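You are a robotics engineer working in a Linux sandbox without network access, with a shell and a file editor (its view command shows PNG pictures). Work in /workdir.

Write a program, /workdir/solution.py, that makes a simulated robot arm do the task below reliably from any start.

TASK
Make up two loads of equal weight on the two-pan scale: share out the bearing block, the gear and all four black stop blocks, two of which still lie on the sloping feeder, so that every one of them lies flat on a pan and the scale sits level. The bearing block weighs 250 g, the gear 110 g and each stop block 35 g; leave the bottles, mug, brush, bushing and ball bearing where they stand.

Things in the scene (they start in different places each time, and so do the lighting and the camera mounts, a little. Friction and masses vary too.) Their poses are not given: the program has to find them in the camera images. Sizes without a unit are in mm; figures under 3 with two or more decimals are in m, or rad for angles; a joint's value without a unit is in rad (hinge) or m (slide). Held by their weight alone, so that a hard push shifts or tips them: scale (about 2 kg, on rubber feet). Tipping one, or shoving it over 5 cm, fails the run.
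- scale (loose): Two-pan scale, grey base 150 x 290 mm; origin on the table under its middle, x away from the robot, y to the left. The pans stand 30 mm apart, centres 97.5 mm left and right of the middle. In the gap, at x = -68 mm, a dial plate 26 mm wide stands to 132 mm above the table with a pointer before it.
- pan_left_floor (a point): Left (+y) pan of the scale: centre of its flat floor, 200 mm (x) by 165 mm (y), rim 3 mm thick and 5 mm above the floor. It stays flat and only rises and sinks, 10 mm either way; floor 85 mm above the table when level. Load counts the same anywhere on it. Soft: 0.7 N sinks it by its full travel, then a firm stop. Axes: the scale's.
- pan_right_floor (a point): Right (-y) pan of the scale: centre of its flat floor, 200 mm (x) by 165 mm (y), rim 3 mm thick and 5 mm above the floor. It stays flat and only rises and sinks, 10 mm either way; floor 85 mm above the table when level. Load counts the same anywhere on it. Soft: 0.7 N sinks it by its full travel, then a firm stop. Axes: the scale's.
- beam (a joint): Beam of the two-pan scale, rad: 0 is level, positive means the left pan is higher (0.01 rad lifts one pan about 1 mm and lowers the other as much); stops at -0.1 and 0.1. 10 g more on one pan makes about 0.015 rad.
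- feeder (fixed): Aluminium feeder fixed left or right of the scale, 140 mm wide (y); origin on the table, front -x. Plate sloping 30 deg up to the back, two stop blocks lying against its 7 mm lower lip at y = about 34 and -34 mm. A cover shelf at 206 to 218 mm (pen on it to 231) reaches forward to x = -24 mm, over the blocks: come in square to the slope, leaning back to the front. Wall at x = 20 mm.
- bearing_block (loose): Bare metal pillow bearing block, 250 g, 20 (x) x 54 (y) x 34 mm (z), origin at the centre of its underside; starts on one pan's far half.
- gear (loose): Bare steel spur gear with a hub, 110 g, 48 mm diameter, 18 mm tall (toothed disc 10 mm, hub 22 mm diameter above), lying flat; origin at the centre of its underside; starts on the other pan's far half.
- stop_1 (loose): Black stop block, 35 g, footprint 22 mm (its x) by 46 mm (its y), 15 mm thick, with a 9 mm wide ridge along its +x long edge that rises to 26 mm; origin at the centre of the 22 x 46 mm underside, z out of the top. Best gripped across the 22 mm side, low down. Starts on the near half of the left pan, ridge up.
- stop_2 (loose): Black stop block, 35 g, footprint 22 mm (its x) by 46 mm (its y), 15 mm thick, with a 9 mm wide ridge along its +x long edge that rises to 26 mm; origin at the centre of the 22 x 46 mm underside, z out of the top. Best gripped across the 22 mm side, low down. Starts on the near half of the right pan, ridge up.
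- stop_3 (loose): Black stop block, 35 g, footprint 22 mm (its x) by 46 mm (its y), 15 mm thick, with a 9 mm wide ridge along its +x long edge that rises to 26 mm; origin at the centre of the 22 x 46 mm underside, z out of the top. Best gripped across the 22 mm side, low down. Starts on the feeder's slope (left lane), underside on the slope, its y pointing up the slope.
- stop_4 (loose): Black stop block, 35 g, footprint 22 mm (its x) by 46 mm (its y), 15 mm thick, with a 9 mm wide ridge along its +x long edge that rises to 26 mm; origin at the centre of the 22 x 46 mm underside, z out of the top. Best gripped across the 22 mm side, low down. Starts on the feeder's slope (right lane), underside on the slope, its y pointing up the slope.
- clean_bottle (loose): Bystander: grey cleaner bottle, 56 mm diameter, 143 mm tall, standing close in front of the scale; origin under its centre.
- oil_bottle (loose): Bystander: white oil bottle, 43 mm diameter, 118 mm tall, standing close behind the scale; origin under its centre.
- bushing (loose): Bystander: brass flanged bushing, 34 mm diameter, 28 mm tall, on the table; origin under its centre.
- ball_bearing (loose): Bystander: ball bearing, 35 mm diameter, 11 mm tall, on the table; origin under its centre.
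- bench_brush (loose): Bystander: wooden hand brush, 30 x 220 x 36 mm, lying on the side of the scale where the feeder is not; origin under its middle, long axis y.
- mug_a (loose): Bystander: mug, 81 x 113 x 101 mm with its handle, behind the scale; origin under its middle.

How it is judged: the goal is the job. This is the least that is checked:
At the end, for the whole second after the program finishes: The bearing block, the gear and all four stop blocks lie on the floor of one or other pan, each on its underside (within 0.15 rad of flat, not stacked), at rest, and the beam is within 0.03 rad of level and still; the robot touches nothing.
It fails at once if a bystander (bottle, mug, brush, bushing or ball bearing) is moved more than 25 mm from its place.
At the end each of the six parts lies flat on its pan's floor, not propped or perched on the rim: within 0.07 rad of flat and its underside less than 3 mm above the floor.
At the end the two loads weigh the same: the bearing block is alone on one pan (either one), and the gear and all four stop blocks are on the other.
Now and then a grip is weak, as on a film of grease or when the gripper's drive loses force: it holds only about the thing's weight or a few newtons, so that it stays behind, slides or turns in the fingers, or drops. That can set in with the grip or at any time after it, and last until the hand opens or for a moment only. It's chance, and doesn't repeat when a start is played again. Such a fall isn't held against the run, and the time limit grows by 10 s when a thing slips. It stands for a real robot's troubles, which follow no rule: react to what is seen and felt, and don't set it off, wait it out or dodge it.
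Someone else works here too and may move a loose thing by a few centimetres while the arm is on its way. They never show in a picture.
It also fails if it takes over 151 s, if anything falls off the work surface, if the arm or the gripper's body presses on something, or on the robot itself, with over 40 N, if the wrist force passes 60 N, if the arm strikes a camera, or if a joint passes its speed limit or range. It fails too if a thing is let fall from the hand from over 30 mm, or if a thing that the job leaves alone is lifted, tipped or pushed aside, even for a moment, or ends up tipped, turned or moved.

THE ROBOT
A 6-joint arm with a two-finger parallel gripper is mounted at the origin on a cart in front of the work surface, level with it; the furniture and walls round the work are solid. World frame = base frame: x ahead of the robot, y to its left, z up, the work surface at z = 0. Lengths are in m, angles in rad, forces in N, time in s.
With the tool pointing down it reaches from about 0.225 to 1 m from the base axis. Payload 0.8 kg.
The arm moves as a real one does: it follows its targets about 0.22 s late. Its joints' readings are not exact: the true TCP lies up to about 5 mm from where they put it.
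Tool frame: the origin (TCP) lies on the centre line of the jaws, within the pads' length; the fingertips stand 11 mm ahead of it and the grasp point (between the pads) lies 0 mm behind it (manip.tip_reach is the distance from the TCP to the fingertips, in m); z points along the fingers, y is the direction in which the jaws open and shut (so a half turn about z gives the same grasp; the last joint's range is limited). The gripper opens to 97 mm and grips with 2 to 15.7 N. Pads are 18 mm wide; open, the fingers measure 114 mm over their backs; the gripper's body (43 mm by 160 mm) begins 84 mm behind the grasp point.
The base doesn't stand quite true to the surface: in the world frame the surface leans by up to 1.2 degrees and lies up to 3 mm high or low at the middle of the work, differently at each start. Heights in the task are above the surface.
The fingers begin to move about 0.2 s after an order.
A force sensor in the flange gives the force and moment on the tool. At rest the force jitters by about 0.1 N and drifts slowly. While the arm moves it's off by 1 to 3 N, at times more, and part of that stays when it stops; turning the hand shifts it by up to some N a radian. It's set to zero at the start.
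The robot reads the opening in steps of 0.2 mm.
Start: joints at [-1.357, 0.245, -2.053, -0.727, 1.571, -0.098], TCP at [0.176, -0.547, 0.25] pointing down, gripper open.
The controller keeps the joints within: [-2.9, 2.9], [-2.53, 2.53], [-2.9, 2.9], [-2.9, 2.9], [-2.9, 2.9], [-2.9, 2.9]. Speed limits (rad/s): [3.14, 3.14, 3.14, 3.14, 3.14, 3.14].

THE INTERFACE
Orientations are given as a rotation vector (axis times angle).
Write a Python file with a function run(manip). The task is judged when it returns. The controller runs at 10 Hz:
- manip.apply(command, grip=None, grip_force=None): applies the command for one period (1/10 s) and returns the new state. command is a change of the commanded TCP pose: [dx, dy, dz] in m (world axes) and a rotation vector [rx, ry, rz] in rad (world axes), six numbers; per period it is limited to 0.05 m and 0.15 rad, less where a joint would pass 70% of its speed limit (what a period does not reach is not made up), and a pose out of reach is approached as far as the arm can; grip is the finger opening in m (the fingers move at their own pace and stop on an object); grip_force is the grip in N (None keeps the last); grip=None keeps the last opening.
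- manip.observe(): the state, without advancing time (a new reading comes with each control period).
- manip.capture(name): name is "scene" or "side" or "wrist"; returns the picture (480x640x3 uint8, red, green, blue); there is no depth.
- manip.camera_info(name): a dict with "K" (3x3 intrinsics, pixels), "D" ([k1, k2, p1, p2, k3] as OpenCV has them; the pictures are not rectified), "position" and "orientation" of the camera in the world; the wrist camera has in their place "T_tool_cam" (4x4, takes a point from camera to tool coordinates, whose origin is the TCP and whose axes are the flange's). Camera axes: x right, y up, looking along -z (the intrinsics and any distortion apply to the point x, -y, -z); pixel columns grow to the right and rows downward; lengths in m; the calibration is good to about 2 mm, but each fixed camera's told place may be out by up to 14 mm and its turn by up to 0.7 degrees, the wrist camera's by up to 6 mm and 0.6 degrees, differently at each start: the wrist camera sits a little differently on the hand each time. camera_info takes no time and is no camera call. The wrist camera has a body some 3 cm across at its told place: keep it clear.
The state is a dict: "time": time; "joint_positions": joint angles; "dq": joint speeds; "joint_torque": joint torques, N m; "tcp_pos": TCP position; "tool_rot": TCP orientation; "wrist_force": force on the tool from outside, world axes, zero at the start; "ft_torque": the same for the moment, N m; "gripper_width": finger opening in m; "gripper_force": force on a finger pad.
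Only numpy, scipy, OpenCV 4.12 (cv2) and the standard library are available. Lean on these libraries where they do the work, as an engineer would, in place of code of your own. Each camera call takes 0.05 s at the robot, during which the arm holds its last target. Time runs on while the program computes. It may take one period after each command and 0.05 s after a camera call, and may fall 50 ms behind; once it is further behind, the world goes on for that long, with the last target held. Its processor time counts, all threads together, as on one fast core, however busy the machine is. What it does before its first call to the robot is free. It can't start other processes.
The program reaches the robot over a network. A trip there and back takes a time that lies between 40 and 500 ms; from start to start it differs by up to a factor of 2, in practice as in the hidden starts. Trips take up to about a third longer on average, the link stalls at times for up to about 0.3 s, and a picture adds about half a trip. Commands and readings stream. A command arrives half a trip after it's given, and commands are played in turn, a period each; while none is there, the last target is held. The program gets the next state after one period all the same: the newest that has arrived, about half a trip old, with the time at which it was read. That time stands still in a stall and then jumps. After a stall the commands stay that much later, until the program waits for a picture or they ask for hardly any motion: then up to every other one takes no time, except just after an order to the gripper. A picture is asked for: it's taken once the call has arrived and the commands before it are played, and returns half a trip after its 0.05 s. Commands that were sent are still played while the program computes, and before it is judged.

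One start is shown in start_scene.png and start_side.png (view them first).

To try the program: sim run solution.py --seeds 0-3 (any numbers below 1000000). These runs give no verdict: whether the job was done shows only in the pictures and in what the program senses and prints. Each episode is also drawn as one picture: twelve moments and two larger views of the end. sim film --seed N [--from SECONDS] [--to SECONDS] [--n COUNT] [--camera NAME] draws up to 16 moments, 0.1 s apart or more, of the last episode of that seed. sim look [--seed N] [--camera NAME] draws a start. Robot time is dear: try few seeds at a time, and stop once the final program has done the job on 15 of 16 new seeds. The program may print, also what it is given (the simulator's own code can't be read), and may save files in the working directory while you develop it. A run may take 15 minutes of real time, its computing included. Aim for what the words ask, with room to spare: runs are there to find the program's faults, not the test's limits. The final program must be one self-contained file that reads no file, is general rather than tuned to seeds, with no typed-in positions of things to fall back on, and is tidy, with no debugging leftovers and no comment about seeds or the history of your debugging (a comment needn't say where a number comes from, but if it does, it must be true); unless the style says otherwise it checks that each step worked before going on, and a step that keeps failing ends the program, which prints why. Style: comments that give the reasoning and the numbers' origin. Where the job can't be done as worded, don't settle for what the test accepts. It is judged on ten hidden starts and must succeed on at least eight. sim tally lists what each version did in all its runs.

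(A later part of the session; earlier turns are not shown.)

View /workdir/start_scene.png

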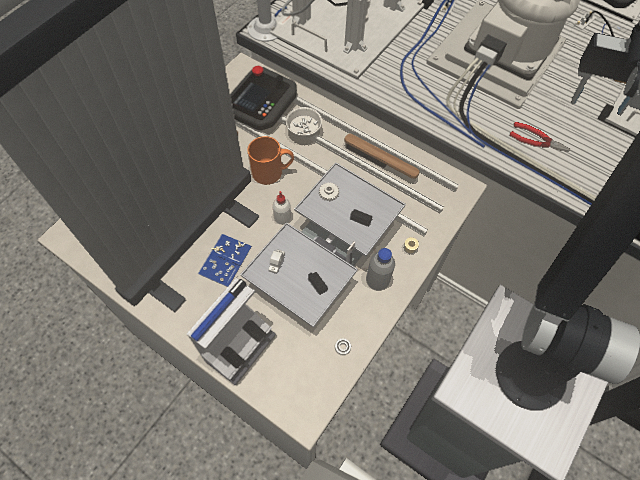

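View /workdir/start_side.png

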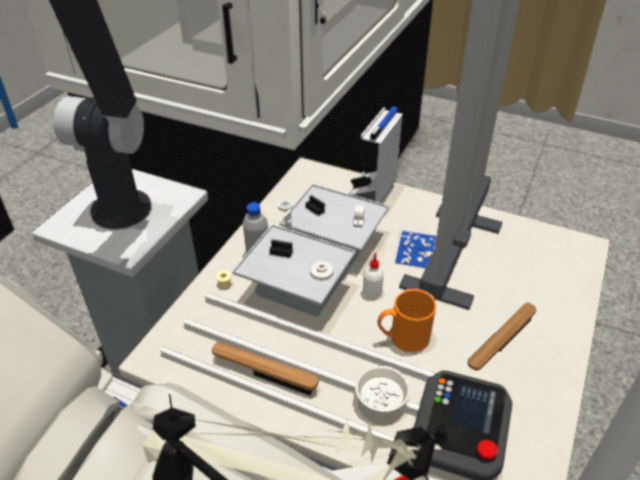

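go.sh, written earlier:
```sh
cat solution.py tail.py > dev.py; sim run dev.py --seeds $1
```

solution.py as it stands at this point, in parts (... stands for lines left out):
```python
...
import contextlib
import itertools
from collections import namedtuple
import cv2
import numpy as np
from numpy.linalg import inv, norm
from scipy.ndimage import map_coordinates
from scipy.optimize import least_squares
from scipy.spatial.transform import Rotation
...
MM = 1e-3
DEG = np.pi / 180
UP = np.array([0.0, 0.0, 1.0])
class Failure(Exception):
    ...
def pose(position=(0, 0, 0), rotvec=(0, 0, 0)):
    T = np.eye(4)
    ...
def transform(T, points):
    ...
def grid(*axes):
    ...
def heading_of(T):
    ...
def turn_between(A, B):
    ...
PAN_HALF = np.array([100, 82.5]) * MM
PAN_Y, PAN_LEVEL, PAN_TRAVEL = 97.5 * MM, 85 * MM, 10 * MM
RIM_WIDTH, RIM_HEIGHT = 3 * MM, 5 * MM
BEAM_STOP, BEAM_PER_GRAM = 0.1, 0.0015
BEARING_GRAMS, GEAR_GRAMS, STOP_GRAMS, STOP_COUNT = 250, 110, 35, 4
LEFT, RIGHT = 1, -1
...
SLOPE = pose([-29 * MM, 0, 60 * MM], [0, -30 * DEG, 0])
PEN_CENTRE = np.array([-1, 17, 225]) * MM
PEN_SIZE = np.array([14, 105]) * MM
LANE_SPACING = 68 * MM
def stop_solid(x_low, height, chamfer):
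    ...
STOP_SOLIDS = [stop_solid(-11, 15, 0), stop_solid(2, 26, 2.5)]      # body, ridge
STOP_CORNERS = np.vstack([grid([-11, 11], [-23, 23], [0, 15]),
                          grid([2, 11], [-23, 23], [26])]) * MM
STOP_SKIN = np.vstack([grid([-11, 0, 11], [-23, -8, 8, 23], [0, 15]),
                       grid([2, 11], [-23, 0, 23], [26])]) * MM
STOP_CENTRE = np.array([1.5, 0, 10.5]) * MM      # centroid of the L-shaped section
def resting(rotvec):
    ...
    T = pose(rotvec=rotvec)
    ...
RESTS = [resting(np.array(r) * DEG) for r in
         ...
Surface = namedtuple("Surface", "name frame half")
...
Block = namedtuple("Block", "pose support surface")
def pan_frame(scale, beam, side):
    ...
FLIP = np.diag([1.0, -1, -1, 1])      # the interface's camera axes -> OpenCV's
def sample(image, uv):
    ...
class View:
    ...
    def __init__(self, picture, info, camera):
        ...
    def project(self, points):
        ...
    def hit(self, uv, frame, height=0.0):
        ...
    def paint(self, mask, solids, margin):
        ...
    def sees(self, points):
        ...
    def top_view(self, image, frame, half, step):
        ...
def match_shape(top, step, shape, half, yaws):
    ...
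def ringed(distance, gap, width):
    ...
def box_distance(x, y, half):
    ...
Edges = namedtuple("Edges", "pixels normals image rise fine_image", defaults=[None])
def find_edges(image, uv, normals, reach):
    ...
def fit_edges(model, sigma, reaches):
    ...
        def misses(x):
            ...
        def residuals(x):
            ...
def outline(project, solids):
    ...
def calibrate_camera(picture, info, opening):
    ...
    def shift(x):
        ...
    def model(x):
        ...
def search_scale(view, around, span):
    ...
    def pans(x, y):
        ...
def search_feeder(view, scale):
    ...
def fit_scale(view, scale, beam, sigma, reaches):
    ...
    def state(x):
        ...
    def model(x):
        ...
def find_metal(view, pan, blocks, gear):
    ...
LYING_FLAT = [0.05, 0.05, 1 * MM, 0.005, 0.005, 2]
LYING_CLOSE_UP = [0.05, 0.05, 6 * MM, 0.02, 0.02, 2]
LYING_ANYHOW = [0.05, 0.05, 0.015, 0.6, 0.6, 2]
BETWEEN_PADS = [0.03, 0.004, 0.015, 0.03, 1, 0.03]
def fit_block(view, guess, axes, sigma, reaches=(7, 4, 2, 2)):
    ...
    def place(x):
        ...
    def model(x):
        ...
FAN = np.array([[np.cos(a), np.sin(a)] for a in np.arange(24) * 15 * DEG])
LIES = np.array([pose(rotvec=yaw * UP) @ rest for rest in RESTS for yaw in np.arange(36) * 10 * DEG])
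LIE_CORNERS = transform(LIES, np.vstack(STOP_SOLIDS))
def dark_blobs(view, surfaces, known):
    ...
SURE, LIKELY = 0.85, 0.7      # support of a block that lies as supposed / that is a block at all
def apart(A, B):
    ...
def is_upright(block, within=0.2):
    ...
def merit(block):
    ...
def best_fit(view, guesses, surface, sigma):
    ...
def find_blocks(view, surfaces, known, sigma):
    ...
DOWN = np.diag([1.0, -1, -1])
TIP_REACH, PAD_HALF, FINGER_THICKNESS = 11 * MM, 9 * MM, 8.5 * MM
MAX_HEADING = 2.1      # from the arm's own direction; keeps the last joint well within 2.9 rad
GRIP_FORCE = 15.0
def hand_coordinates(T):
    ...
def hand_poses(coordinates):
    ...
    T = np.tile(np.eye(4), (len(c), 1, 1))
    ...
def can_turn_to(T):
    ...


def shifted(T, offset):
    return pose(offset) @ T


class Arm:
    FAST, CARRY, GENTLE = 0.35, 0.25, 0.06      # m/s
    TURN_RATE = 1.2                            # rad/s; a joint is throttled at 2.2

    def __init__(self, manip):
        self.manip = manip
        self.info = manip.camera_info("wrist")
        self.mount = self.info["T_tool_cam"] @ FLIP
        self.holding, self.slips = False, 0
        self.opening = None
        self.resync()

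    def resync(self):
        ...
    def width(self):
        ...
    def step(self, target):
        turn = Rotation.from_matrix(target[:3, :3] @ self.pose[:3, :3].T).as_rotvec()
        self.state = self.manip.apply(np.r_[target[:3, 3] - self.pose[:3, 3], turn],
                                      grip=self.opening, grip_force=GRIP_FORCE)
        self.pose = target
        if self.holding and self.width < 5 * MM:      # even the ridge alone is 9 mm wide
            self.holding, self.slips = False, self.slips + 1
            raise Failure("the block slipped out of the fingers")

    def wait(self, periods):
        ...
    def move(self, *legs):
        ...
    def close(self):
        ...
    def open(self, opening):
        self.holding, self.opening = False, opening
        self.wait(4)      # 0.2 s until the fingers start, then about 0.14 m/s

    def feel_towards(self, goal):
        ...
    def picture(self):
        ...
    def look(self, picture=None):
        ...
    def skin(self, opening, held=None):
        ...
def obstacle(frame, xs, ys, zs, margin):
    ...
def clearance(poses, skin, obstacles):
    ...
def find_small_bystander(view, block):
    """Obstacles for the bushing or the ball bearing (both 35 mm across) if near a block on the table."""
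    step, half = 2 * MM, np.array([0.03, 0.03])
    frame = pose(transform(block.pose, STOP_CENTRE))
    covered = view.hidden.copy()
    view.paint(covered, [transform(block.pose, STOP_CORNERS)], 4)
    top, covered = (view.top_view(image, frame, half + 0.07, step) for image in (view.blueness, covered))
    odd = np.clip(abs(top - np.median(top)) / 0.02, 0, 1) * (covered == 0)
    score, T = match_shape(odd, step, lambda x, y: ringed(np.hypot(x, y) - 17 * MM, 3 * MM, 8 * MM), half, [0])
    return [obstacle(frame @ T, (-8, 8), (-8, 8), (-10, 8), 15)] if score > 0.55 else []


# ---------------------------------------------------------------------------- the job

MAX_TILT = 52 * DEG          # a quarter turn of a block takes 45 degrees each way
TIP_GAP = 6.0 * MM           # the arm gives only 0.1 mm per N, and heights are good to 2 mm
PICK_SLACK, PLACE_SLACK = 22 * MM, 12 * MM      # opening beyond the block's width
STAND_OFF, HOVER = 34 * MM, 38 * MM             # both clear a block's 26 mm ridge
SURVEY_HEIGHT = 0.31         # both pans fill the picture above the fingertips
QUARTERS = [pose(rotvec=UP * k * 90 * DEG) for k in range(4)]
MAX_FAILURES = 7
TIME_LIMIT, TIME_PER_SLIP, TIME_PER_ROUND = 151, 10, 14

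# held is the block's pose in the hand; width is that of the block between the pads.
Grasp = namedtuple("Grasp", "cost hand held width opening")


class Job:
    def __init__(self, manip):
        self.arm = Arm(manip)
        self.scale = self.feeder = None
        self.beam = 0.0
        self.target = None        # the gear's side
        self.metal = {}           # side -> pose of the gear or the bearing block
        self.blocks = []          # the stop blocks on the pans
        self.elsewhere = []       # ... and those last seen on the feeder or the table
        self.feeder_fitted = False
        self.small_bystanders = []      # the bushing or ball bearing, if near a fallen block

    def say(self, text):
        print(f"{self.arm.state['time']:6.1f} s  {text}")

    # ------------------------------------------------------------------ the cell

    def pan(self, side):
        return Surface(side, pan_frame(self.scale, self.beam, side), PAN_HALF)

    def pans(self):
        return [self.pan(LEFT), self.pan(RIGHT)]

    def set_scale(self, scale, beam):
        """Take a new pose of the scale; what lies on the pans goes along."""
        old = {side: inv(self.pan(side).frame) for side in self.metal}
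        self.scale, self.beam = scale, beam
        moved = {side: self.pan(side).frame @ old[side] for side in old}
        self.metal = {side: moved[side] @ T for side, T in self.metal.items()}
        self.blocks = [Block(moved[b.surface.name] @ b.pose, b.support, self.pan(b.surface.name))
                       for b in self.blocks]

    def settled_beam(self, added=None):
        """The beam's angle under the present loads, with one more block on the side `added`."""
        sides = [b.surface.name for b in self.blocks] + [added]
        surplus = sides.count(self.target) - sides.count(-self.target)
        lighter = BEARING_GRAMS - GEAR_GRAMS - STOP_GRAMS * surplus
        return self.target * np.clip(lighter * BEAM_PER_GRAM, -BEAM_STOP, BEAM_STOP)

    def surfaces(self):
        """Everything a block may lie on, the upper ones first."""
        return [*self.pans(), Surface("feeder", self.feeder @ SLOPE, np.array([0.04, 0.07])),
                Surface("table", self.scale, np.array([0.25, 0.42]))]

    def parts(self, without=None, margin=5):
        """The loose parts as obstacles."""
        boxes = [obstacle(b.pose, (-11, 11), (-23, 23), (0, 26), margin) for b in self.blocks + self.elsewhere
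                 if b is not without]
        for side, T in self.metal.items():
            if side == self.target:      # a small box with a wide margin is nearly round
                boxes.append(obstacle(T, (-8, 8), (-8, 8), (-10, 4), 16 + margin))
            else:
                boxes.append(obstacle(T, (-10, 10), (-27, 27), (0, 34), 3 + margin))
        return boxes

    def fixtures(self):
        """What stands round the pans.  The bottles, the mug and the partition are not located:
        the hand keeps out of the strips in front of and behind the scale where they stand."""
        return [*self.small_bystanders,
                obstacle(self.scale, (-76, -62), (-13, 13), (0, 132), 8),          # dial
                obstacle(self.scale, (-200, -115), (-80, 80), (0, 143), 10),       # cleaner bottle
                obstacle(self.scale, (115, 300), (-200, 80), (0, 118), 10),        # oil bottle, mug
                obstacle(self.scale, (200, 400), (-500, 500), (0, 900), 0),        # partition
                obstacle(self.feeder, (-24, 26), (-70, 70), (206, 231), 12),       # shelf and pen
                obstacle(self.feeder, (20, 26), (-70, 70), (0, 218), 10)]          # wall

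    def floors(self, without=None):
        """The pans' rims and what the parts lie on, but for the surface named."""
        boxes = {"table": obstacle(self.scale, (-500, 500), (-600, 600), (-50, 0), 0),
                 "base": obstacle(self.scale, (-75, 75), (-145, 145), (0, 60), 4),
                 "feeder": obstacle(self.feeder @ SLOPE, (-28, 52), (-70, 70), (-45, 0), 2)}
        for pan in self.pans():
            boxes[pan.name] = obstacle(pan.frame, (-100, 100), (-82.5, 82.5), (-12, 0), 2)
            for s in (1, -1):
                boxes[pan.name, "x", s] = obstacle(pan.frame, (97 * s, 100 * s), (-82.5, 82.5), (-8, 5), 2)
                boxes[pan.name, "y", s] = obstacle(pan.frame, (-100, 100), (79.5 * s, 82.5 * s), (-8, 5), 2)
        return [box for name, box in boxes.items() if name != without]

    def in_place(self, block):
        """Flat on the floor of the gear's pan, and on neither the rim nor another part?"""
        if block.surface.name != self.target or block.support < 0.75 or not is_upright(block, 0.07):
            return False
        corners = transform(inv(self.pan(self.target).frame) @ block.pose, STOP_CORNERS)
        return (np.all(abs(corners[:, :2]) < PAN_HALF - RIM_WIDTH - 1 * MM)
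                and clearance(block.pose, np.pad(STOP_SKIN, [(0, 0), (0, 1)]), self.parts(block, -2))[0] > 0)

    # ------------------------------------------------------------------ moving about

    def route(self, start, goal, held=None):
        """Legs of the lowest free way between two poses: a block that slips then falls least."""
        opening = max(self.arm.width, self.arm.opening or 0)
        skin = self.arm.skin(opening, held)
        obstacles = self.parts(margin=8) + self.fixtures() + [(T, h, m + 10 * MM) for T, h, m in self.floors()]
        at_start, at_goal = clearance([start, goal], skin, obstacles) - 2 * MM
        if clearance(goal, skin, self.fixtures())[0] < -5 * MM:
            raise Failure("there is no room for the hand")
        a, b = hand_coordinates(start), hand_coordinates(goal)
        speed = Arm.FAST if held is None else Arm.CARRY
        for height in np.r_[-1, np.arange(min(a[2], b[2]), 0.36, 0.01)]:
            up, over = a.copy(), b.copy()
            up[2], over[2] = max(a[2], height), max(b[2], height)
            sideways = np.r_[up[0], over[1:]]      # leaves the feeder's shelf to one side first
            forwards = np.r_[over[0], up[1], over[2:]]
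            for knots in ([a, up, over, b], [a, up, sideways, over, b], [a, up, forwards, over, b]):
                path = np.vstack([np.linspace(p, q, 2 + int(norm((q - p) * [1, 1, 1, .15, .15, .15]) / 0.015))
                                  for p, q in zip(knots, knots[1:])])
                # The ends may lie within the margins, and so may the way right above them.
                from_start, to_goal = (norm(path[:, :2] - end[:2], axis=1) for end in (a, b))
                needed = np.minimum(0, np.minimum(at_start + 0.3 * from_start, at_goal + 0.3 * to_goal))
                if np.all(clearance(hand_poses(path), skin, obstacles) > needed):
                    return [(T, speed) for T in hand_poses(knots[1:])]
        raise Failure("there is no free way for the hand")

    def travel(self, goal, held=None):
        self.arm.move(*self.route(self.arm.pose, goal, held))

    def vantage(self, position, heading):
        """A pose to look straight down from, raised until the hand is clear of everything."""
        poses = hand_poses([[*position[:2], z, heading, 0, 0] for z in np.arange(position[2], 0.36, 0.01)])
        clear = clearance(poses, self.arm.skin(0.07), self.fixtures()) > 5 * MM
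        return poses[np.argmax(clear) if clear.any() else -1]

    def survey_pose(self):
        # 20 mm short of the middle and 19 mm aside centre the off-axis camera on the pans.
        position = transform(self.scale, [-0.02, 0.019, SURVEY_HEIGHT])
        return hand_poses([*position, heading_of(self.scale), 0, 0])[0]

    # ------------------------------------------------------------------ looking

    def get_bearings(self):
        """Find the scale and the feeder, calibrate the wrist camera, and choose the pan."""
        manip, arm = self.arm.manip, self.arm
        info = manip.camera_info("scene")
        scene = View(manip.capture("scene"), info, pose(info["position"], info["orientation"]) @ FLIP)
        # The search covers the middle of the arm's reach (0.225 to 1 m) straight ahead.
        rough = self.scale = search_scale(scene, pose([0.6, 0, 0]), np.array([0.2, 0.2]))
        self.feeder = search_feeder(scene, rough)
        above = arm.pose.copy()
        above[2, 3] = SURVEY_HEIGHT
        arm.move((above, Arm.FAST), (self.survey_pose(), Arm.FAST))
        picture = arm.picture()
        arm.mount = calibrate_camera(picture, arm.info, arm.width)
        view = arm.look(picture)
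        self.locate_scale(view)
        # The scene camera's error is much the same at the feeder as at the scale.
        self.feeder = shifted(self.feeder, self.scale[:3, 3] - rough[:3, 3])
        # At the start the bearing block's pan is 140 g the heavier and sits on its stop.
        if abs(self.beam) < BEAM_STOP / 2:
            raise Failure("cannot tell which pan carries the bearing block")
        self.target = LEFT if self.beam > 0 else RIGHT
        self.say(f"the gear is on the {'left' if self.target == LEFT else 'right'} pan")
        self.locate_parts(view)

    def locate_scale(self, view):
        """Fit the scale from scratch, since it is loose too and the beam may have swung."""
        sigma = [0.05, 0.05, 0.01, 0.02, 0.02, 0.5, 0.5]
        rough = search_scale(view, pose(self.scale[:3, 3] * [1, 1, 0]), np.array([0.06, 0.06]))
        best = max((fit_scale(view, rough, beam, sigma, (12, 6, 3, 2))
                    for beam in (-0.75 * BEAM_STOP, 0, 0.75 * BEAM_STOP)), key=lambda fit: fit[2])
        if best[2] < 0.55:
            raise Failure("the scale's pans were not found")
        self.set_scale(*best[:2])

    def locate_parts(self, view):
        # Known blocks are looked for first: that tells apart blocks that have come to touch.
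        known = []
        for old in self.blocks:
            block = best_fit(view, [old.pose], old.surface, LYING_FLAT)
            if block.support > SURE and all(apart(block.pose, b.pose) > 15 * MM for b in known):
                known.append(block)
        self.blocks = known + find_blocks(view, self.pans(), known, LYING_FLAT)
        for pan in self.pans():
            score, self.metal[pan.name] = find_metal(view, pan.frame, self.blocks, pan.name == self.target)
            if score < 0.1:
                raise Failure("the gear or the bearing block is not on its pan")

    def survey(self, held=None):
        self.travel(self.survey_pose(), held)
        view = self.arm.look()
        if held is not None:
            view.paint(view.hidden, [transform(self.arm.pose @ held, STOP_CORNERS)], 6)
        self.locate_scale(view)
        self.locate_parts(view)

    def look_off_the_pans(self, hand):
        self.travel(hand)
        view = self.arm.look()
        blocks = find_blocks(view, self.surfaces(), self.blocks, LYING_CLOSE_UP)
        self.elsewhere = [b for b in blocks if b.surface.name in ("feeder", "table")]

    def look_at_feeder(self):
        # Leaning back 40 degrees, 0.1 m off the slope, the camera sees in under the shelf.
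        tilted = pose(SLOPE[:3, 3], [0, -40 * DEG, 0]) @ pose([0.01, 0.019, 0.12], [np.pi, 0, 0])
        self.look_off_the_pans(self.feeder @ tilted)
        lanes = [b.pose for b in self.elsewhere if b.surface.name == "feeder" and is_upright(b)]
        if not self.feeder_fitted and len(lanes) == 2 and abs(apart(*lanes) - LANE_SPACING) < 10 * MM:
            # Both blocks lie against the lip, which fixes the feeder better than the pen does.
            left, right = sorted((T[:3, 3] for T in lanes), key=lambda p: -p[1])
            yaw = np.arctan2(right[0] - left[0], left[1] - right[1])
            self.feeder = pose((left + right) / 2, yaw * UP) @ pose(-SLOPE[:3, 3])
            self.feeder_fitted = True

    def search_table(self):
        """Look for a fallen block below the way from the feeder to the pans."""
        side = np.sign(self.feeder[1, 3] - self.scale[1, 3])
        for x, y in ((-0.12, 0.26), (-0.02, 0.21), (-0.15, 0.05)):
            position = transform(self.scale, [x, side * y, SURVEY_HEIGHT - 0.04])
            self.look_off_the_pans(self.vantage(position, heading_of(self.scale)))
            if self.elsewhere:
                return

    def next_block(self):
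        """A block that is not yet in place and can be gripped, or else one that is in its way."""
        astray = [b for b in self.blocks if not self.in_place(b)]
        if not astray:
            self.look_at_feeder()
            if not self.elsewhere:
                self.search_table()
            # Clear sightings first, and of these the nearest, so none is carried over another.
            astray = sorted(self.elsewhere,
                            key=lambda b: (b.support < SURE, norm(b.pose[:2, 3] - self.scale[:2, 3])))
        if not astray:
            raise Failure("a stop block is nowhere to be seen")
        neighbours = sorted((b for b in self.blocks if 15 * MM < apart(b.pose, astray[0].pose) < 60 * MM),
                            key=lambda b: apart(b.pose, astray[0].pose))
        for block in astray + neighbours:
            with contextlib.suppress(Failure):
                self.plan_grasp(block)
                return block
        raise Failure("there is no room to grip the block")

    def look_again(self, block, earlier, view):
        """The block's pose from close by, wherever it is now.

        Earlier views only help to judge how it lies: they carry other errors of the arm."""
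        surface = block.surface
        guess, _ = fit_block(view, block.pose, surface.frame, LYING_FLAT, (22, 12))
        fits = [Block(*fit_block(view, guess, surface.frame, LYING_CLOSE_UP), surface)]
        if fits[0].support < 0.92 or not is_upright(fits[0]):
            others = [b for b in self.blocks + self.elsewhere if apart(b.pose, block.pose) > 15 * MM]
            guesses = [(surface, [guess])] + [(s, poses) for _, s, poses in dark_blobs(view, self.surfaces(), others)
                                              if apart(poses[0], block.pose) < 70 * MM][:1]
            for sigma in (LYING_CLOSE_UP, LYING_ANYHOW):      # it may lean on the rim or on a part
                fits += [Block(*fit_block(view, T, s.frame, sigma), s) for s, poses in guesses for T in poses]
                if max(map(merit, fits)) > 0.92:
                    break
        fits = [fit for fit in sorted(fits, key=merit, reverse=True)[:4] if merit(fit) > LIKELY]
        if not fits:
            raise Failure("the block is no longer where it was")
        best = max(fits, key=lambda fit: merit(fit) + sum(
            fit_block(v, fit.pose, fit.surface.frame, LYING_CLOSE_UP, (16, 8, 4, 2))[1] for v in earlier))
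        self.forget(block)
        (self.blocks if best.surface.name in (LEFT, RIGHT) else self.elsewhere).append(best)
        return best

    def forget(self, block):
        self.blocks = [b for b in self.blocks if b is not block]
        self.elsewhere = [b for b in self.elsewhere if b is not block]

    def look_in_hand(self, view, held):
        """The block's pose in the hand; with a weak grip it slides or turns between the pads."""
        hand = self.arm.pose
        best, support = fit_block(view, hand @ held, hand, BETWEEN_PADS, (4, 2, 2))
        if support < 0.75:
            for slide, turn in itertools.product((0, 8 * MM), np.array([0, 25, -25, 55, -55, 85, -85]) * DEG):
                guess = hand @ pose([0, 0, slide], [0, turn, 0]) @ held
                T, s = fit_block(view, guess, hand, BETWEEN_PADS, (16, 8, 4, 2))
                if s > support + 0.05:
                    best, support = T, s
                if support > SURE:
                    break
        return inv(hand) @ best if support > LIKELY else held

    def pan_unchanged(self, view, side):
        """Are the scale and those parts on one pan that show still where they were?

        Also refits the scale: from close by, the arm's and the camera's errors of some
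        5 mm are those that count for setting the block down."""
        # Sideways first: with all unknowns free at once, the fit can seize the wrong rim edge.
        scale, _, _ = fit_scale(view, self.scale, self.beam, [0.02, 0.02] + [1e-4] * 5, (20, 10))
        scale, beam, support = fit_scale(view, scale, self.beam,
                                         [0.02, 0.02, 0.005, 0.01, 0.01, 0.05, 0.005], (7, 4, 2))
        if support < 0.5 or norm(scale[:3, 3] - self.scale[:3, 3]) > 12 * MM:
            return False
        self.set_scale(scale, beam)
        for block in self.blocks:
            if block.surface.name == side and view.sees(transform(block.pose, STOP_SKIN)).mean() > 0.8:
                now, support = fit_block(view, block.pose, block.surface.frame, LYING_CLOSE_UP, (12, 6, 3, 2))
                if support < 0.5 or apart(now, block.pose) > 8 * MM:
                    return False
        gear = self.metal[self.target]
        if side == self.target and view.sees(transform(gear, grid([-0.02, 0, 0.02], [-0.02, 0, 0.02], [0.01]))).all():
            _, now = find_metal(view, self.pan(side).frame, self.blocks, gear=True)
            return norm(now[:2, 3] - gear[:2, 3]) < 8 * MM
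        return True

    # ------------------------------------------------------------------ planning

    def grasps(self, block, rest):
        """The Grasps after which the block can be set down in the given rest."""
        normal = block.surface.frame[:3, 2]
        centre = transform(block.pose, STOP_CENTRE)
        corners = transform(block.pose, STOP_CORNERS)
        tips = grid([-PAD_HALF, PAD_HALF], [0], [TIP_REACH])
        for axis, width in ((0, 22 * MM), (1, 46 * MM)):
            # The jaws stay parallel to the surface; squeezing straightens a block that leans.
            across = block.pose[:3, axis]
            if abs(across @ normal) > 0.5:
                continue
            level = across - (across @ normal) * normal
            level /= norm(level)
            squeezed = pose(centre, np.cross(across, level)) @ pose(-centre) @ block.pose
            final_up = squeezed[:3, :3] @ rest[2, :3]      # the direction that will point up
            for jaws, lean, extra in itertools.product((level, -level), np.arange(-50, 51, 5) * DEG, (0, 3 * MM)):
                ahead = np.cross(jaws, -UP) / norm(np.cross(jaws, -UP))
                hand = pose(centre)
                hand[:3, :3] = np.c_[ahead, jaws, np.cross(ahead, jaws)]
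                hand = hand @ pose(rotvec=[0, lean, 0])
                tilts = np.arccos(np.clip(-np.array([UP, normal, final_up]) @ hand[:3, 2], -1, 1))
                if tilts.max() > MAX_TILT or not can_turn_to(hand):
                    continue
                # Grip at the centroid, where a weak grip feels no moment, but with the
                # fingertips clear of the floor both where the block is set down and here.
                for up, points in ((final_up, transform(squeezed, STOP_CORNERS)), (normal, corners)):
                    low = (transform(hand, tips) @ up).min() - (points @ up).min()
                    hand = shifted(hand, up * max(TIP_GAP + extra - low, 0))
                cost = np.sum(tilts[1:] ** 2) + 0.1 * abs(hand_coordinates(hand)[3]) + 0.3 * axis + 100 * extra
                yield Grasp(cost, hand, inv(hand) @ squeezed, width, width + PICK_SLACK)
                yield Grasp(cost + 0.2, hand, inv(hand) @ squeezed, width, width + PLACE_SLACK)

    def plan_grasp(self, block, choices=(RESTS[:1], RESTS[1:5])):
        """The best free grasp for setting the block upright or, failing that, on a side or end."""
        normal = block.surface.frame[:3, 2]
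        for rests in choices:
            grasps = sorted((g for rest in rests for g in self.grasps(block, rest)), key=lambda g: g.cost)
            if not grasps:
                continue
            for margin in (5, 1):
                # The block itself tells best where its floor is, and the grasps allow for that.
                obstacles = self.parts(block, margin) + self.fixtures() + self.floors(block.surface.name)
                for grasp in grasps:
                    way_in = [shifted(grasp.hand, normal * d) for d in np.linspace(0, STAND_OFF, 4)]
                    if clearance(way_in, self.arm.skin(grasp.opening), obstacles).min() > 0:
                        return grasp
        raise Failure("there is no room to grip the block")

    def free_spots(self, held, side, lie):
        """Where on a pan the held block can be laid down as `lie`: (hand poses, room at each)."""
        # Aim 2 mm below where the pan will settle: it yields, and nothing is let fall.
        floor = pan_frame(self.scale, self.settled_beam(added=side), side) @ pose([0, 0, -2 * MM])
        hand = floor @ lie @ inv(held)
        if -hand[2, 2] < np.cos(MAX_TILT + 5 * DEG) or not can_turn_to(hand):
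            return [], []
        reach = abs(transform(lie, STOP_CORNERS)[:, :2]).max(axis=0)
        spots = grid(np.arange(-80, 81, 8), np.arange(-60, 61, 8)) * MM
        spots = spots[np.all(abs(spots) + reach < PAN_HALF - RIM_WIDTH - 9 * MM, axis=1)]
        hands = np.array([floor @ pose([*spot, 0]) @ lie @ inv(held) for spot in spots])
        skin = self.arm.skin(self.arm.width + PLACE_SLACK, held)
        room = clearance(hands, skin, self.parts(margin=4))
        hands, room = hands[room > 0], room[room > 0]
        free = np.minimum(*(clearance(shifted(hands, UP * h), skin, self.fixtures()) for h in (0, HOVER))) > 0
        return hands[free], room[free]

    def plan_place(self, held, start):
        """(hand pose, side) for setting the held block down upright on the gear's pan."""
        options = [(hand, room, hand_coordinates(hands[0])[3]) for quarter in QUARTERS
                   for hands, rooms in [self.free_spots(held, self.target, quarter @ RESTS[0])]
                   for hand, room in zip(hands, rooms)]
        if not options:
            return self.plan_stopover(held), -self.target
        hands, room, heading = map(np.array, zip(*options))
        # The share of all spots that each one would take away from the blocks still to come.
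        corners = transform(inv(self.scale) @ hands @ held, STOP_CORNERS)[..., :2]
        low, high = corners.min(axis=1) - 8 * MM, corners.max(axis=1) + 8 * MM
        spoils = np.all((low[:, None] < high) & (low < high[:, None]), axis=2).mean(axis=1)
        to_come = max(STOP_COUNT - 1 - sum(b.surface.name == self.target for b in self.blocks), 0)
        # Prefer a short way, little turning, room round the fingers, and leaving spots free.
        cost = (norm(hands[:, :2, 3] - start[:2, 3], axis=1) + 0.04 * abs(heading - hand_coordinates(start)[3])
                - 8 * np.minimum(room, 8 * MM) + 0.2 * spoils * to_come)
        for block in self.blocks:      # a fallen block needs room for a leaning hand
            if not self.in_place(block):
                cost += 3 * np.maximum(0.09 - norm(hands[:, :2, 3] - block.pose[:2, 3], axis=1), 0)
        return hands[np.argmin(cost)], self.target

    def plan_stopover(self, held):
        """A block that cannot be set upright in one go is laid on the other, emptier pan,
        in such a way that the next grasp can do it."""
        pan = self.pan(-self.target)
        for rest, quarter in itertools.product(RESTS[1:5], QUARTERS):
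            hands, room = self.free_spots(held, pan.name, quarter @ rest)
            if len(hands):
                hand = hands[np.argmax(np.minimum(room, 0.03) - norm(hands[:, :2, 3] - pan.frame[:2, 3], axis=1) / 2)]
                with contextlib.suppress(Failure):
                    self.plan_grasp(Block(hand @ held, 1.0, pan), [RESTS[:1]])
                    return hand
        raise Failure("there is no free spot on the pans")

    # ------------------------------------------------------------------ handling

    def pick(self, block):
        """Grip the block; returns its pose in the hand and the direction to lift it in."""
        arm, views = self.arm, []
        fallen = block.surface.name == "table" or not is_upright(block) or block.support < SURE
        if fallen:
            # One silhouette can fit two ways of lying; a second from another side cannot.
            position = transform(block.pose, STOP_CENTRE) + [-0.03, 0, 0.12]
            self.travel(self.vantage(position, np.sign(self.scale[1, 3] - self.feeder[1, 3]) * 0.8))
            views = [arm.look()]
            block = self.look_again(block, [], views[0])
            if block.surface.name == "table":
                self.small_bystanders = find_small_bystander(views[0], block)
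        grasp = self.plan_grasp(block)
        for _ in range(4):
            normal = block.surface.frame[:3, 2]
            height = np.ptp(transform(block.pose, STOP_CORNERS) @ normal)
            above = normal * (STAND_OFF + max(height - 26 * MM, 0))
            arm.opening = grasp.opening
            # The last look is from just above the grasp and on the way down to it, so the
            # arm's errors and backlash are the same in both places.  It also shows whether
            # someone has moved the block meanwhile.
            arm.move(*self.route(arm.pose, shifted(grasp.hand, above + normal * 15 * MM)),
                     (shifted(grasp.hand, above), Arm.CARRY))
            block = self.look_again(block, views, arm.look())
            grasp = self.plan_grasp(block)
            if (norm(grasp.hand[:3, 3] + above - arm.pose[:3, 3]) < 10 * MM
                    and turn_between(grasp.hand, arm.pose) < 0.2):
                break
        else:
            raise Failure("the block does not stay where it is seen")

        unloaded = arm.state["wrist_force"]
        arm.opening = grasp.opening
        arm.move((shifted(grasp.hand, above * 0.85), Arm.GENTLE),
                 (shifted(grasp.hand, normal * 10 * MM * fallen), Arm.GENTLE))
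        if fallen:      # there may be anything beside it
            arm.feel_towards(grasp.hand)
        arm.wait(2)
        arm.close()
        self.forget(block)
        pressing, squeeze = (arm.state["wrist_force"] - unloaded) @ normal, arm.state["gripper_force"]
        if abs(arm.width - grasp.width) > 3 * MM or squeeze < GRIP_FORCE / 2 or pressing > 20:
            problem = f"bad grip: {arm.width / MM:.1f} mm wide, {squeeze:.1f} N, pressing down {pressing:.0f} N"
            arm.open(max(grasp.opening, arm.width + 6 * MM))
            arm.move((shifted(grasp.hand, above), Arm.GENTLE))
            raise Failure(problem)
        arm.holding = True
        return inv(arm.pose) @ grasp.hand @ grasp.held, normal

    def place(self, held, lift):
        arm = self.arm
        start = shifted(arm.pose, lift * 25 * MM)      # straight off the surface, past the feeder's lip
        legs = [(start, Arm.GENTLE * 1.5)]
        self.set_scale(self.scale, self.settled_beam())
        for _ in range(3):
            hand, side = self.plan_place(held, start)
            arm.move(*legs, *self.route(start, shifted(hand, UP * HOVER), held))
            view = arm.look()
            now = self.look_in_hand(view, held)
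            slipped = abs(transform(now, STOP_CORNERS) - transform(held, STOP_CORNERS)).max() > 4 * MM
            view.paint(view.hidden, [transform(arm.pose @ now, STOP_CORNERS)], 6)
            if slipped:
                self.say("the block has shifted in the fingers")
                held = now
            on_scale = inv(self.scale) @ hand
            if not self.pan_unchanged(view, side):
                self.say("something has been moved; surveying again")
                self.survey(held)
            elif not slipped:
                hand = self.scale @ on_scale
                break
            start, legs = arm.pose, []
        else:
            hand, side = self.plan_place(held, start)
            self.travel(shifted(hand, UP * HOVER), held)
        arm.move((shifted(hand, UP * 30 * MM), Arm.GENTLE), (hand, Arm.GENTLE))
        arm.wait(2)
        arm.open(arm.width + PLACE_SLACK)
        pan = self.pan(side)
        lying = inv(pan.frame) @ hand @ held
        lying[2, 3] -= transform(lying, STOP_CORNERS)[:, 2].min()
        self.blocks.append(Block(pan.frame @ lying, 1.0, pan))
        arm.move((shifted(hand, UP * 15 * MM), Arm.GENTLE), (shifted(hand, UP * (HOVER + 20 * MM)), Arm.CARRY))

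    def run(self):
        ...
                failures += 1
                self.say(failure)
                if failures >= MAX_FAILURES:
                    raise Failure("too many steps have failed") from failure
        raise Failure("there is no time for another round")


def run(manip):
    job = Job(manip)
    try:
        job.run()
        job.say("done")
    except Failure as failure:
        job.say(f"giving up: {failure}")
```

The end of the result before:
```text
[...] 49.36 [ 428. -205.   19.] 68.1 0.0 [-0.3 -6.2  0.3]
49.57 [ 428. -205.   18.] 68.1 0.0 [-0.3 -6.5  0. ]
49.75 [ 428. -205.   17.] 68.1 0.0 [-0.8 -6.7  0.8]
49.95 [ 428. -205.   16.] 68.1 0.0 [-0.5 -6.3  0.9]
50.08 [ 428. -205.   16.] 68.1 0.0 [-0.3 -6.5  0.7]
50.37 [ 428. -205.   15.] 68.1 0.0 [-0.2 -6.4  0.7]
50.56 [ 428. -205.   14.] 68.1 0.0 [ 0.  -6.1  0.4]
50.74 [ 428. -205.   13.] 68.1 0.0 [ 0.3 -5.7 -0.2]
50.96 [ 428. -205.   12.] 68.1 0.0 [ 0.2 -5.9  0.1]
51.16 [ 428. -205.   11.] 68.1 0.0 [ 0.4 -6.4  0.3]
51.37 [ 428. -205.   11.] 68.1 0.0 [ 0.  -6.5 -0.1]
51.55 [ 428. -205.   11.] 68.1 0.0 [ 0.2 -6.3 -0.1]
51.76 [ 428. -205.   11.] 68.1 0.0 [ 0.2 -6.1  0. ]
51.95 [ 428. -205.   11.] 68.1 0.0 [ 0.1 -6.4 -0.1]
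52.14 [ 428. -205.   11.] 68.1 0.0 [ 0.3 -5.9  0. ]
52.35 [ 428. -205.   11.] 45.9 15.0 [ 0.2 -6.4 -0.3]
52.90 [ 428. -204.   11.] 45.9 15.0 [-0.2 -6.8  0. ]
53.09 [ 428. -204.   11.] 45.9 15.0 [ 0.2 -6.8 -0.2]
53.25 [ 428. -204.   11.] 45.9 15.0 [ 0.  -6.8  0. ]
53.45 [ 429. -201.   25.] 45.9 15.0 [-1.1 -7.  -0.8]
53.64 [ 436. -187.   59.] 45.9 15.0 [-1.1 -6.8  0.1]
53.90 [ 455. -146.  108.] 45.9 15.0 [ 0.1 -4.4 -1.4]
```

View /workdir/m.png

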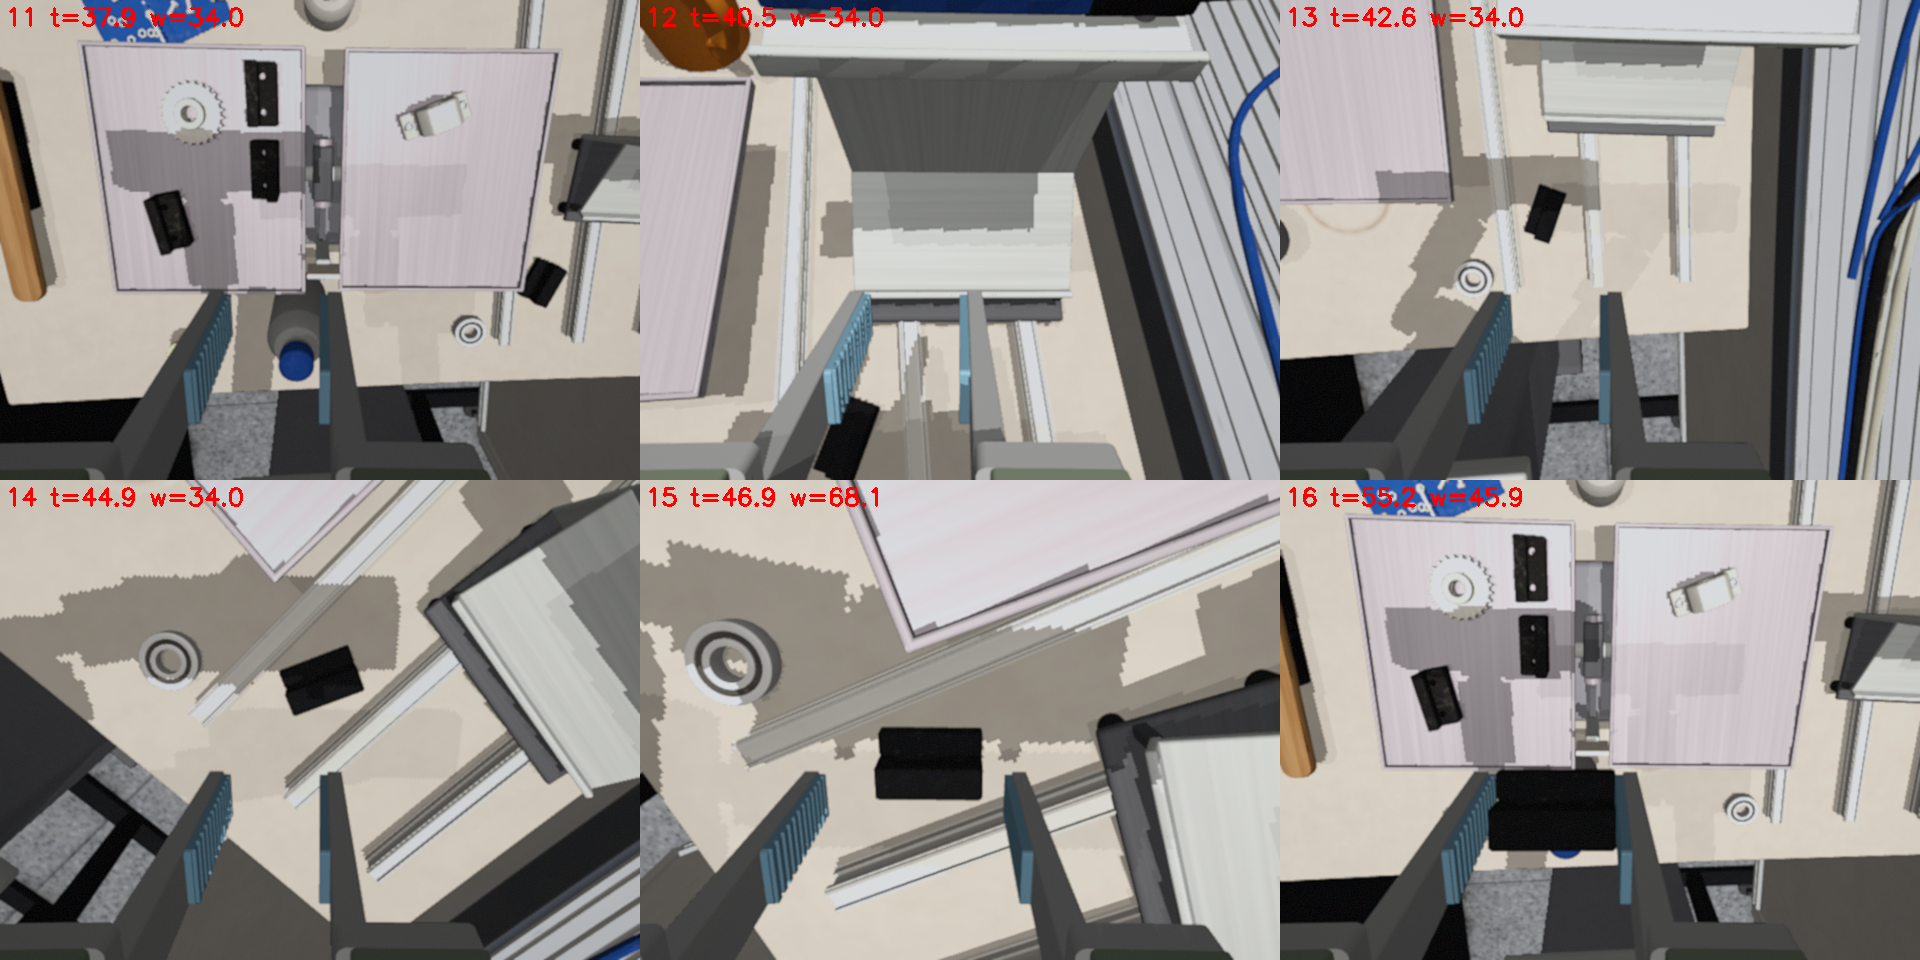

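```bash
cd /workdir; python3 - <<'E'
exec(open('ed.py').read())
between("    def plan_stopover(self","    # ------------------------------------------------------------------ handling",'''    def plan_stopover(self, held):
        """A block that cannot be set upright in one go is laid on the other, emptier pan,
        where there is most room for the grasp that can do it."""
        pan = self.pan(-self.target)
        obstacles = self.parts() + self.fixtures() + self.floors(pan.name)
        options = []
        for rest, quarter in itertools.product(RESTS[1:5], QUARTERS):
            hands, room = (a[::3] for a in self.free_spots(held, pan.name, quarter @ rest))
            if len(hands):
                grasps = sorted(self.grasps(Block(hands[0] @ held, 1.0, pan), RESTS[0]), key=lambda g: g.cost)
                for grasp in grasps[:4]:
                    then = clearance(hands @ held @ inv(grasp.held), self.arm.skin(grasp.opening), obstacles)
                    options += zip(np.minimum(room, then), hands)
        room, hand = max(options, key=lambda option: option[0], default=(0, None))
        if room <= 0:
            raise Failure("there is no free spot on the pans")
        return hand

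''')
rep("def plan_grasp(self, block, choices=(RESTS[:1], RESTS[1:5])):","def plan_grasp(self, block):")
rep("for rests in choices:","for rests in (RESTS[:1], RESTS[1:5]):")
rep("        self.holding, self.slips = False, 0\n","        self.held = None      # the pose in the hand of the block that it carries\n        self.slips = 0\n")
rep("if self.holding and self.width","if self.held is not None and self.width")
rep("self.holding, self.slips = False, self.slips + 1","self.held, self.slips = None, self.slips + 1")
rep("self.holding, self.opening = False, opening","self.held, self.opening = None, opening")
rep("def route(self, start, goal, held=None):","def route(self, start, goal):")
rep("        skin = self.arm.skin(opening, held)\n","        skin = self.arm.skin(opening, self.arm.held)\n")
rep("speed = Arm.FAST if held is None else Arm.CARRY","speed = Arm.FAST if self.arm.held is None else Arm.CARRY")
rep("def travel(self, goal, held=None):","def travel(self, goal):")
rep("self.route(self.arm.pose, goal, held)","self.route(self.arm.pose, goal)")
between("    def survey(self, held","        self.locate_scale(view)\n        self.locate_parts",'''    def survey(self):
        self.travel(self.survey_pose())
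        view = self.arm.look()
        self.hide_load(view)
''')
rep("    def look_off_the_pans(",'''    def hide_load(self, view):
        if self.arm.held is not None:
            view.paint(view.hidden, [transform(self.arm.pose @ self.arm.held, STOP_CORNERS)], 6)

    def look_off_the_pans(''')
rep('"""Grip the block; returns its pose in the hand and the direction to lift it in."""','"""Grip the block; returns the direction to lift it in."""')
rep("        arm.holding = True\n        return inv(arm.pose) @ grasp.hand @ grasp.held, normal","        arm.held = inv(arm.pose) @ grasp.hand @ grasp.held\n        return normal")
between("    def place(self","def run(manip)",'''    def place(self, lift):
        arm = self.arm
        start = shifted(arm.pose, lift * 25 * MM)      # straight off the surface, past the feeder's lip
        legs = [(start, Arm.GENTLE * 1.5)]
        self.set_scale(self.scale, self.settled_beam())
        for _ in range(3):
            hand, side = self.plan_place(arm.held, start)
            arm.move(*legs, *self.route(start, shifted(hand, UP * HOVER)))
            # Look before setting down: has the block shifted, or someone moved something?
            view = arm.look()
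            held = self.look_in_hand(view)
            slipped = abs(transform(held, STOP_CORNERS) - transform(arm.held, STOP_CORNERS)).max() > 5 * MM
            if slipped:
                self.say("the block has shifted in the fingers")
                arm.held = held
            self.hide_load(view)
            on_scale = inv(self.scale) @ hand
            if not self.pan_unchanged(view, side):
                self.say("the pan does not look as expected; surveying again")
                self.survey()
            elif not slipped:
                hand = self.scale @ on_scale
                break
            start, legs = arm.pose, []
        else:      # go by the latest pictures; the next survey checks the outcome
            hand, side = self.plan_place(arm.held, start)
            self.travel(shifted(hand, UP * HOVER))
        pan = self.pan(side)
        lying = inv(pan.frame) @ hand @ arm.held
        lying[2, 3] -= transform(lying, STOP_CORNERS)[:, 2].min()
        arm.move((shifted(hand, UP * 30 * MM), Arm.GENTLE), (hand, Arm.GENTLE))
        arm.wait(2)
        arm.open(arm.width + PLACE_SLACK)
        self.blocks.append(Block(pan.frame @ lying, 1.0, pan))
        arm.move((shifted(hand, UP * 15 * MM), Arm.GENTLE), (shifted(hand, UP * (HOVER + 20 * MM)), Arm.CARRY))

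    def finished(self):
        placed = sum(map(self.in_place, self.blocks))
        self.say(f"{placed} of {STOP_COUNT} stop blocks in place, beam at {self.beam:+.3f} rad")
        return placed >= STOP_COUNT and self.arm.held is None

    def run(self):
        self.get_bearings()
        failures = 0
        for round_number in itertools.count():
            try:
                if round_number > 0:
                    self.survey()
                if self.finished():
                    break
                if self.arm.state["time"] > TIME_LIMIT + TIME_PER_SLIP * self.arm.slips - TIME_PER_ROUND:
                    failures = MAX_FAILURES
                    raise Failure("there is no time for another round")
                self.place(self.pick(self.next_block()) if self.arm.held is None else UP)
            except Failure as failure:
                failures += 1
                if failures >= MAX_FAILURES:
                    raise
                self.say(failure)
        if abs(self.beam) > LEVEL:
            raise Failure("the parts are shared out, but the beam does not look level")


''')
rep("    def look_in_hand(self, view, held):","    def look_in_hand(self, view):")
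rep("        hand = self.arm.pose\n        best, support","        hand, held = self.arm.pose, self.arm.held\n        best, support")
rep("MAX_FAILURES = 7\n","LEVEL = 0.03\nMAX_FAILURES = 8\n")
rep("FAST, CARRY, GENTLE = 0.35, 0.25, 0.06","FAST, CARRY, GENTLE = 0.3, 0.25, 0.06")
rep("TURN_RATE = 1.2                            # rad/s; a joint is throttled at 2.2","TURN_RATE = 0.9      # rad/s; with the travel's share, no joint nears the 2.2 at which it is throttled")
save()
E
sh go.sh 5 "2:0.02"; sh go.sh 8 "1:0.03,3:0.14"
```

```text
seed 5: ran (127.37 s, 11.1 s of it while the program computed)
  peaks (forces smoothed over 0.04 s; joint_speed as a share of its limit): {'wrist_N': 23.66, 'joint_speed': 0.6}
  printed:
       4.3 s  the gear is on the left pan
       4.3 s  1 of 4 stop blocks in place, beam at +0.106 rad
      15.3 s  2 of 4 stop blocks in place, beam at +0.100 rad
      23.5 s  the block slipped out of the fingers
      25.4 s  2 of 4 stop blocks in place, beam at +0.099 rad
      39.4 s  3 of 4 stop blocks in place, beam at +0.048 rad
      45.1 s  the block is no longer where it was
      47.8 s  3 of 4 stop blocks in place, beam at +0.052 rad
      55.2 s  there is no room for the hand
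      57.8 s  3 of 4 stop blocks in place, beam at +0.051 rad
      63.4 s  there is no room to grip the block
      66.3 s  3 of 4 stop blocks in place, beam at +0.051 rad
      71.8 s  there is no room to grip the block
      74.6 s  3 of 4 stop blocks in place, beam at +0.051 rad
      93.6 s  the block has shifted in the fingers
      99.3 s  3 of 4 stop blocks in place, beam at +0.100 rad
     119.5 s  the block has shifted in the fingers
     125.5 s  4 of 4 stop blocks in place, beam at +0.002 rad
     125.5 s  done
    d/r233706.pkl
1 run
seed 8: ran (104.65 s, 6.88 s of it while the program computed)
  peaks (forces smoothed over 0.04 s; joint_speed as a share of its limit): {'wrist_N': 22.78, 'joint_speed': 0.47}
  printed:
       4.2 s  the gear is on the right pan
       4.2 s  1 of 4 stop blocks in place, beam at -0.096 rad
      10.4 s  the block slipped out of the fingers
      12.4 s  1 of 4 stop blocks in place, beam at -0.099 rad
      22.9 s  2 of 4 stop blocks in place, beam at -0.100 rad
      32.4 s  the block slipped out of the fingers
      34.4 s  2 of 4 stop blocks in place, beam at -0.057 rad
      47.5 s  2 of 4 stop blocks in place, beam at -0.058 rad
      61.2 s  the block has shifted in the fingers
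      68.3 s  2 of 4 stop blocks in place, beam at -0.100 rad
      89.5 s  3 of 4 stop blocks in place, beam at -0.059 rad
     102.8 s  4 of 4 stop blocks in place, beam at -0.008 rad
     102.8 s  done
    d/r220371.pkl
1 run
```

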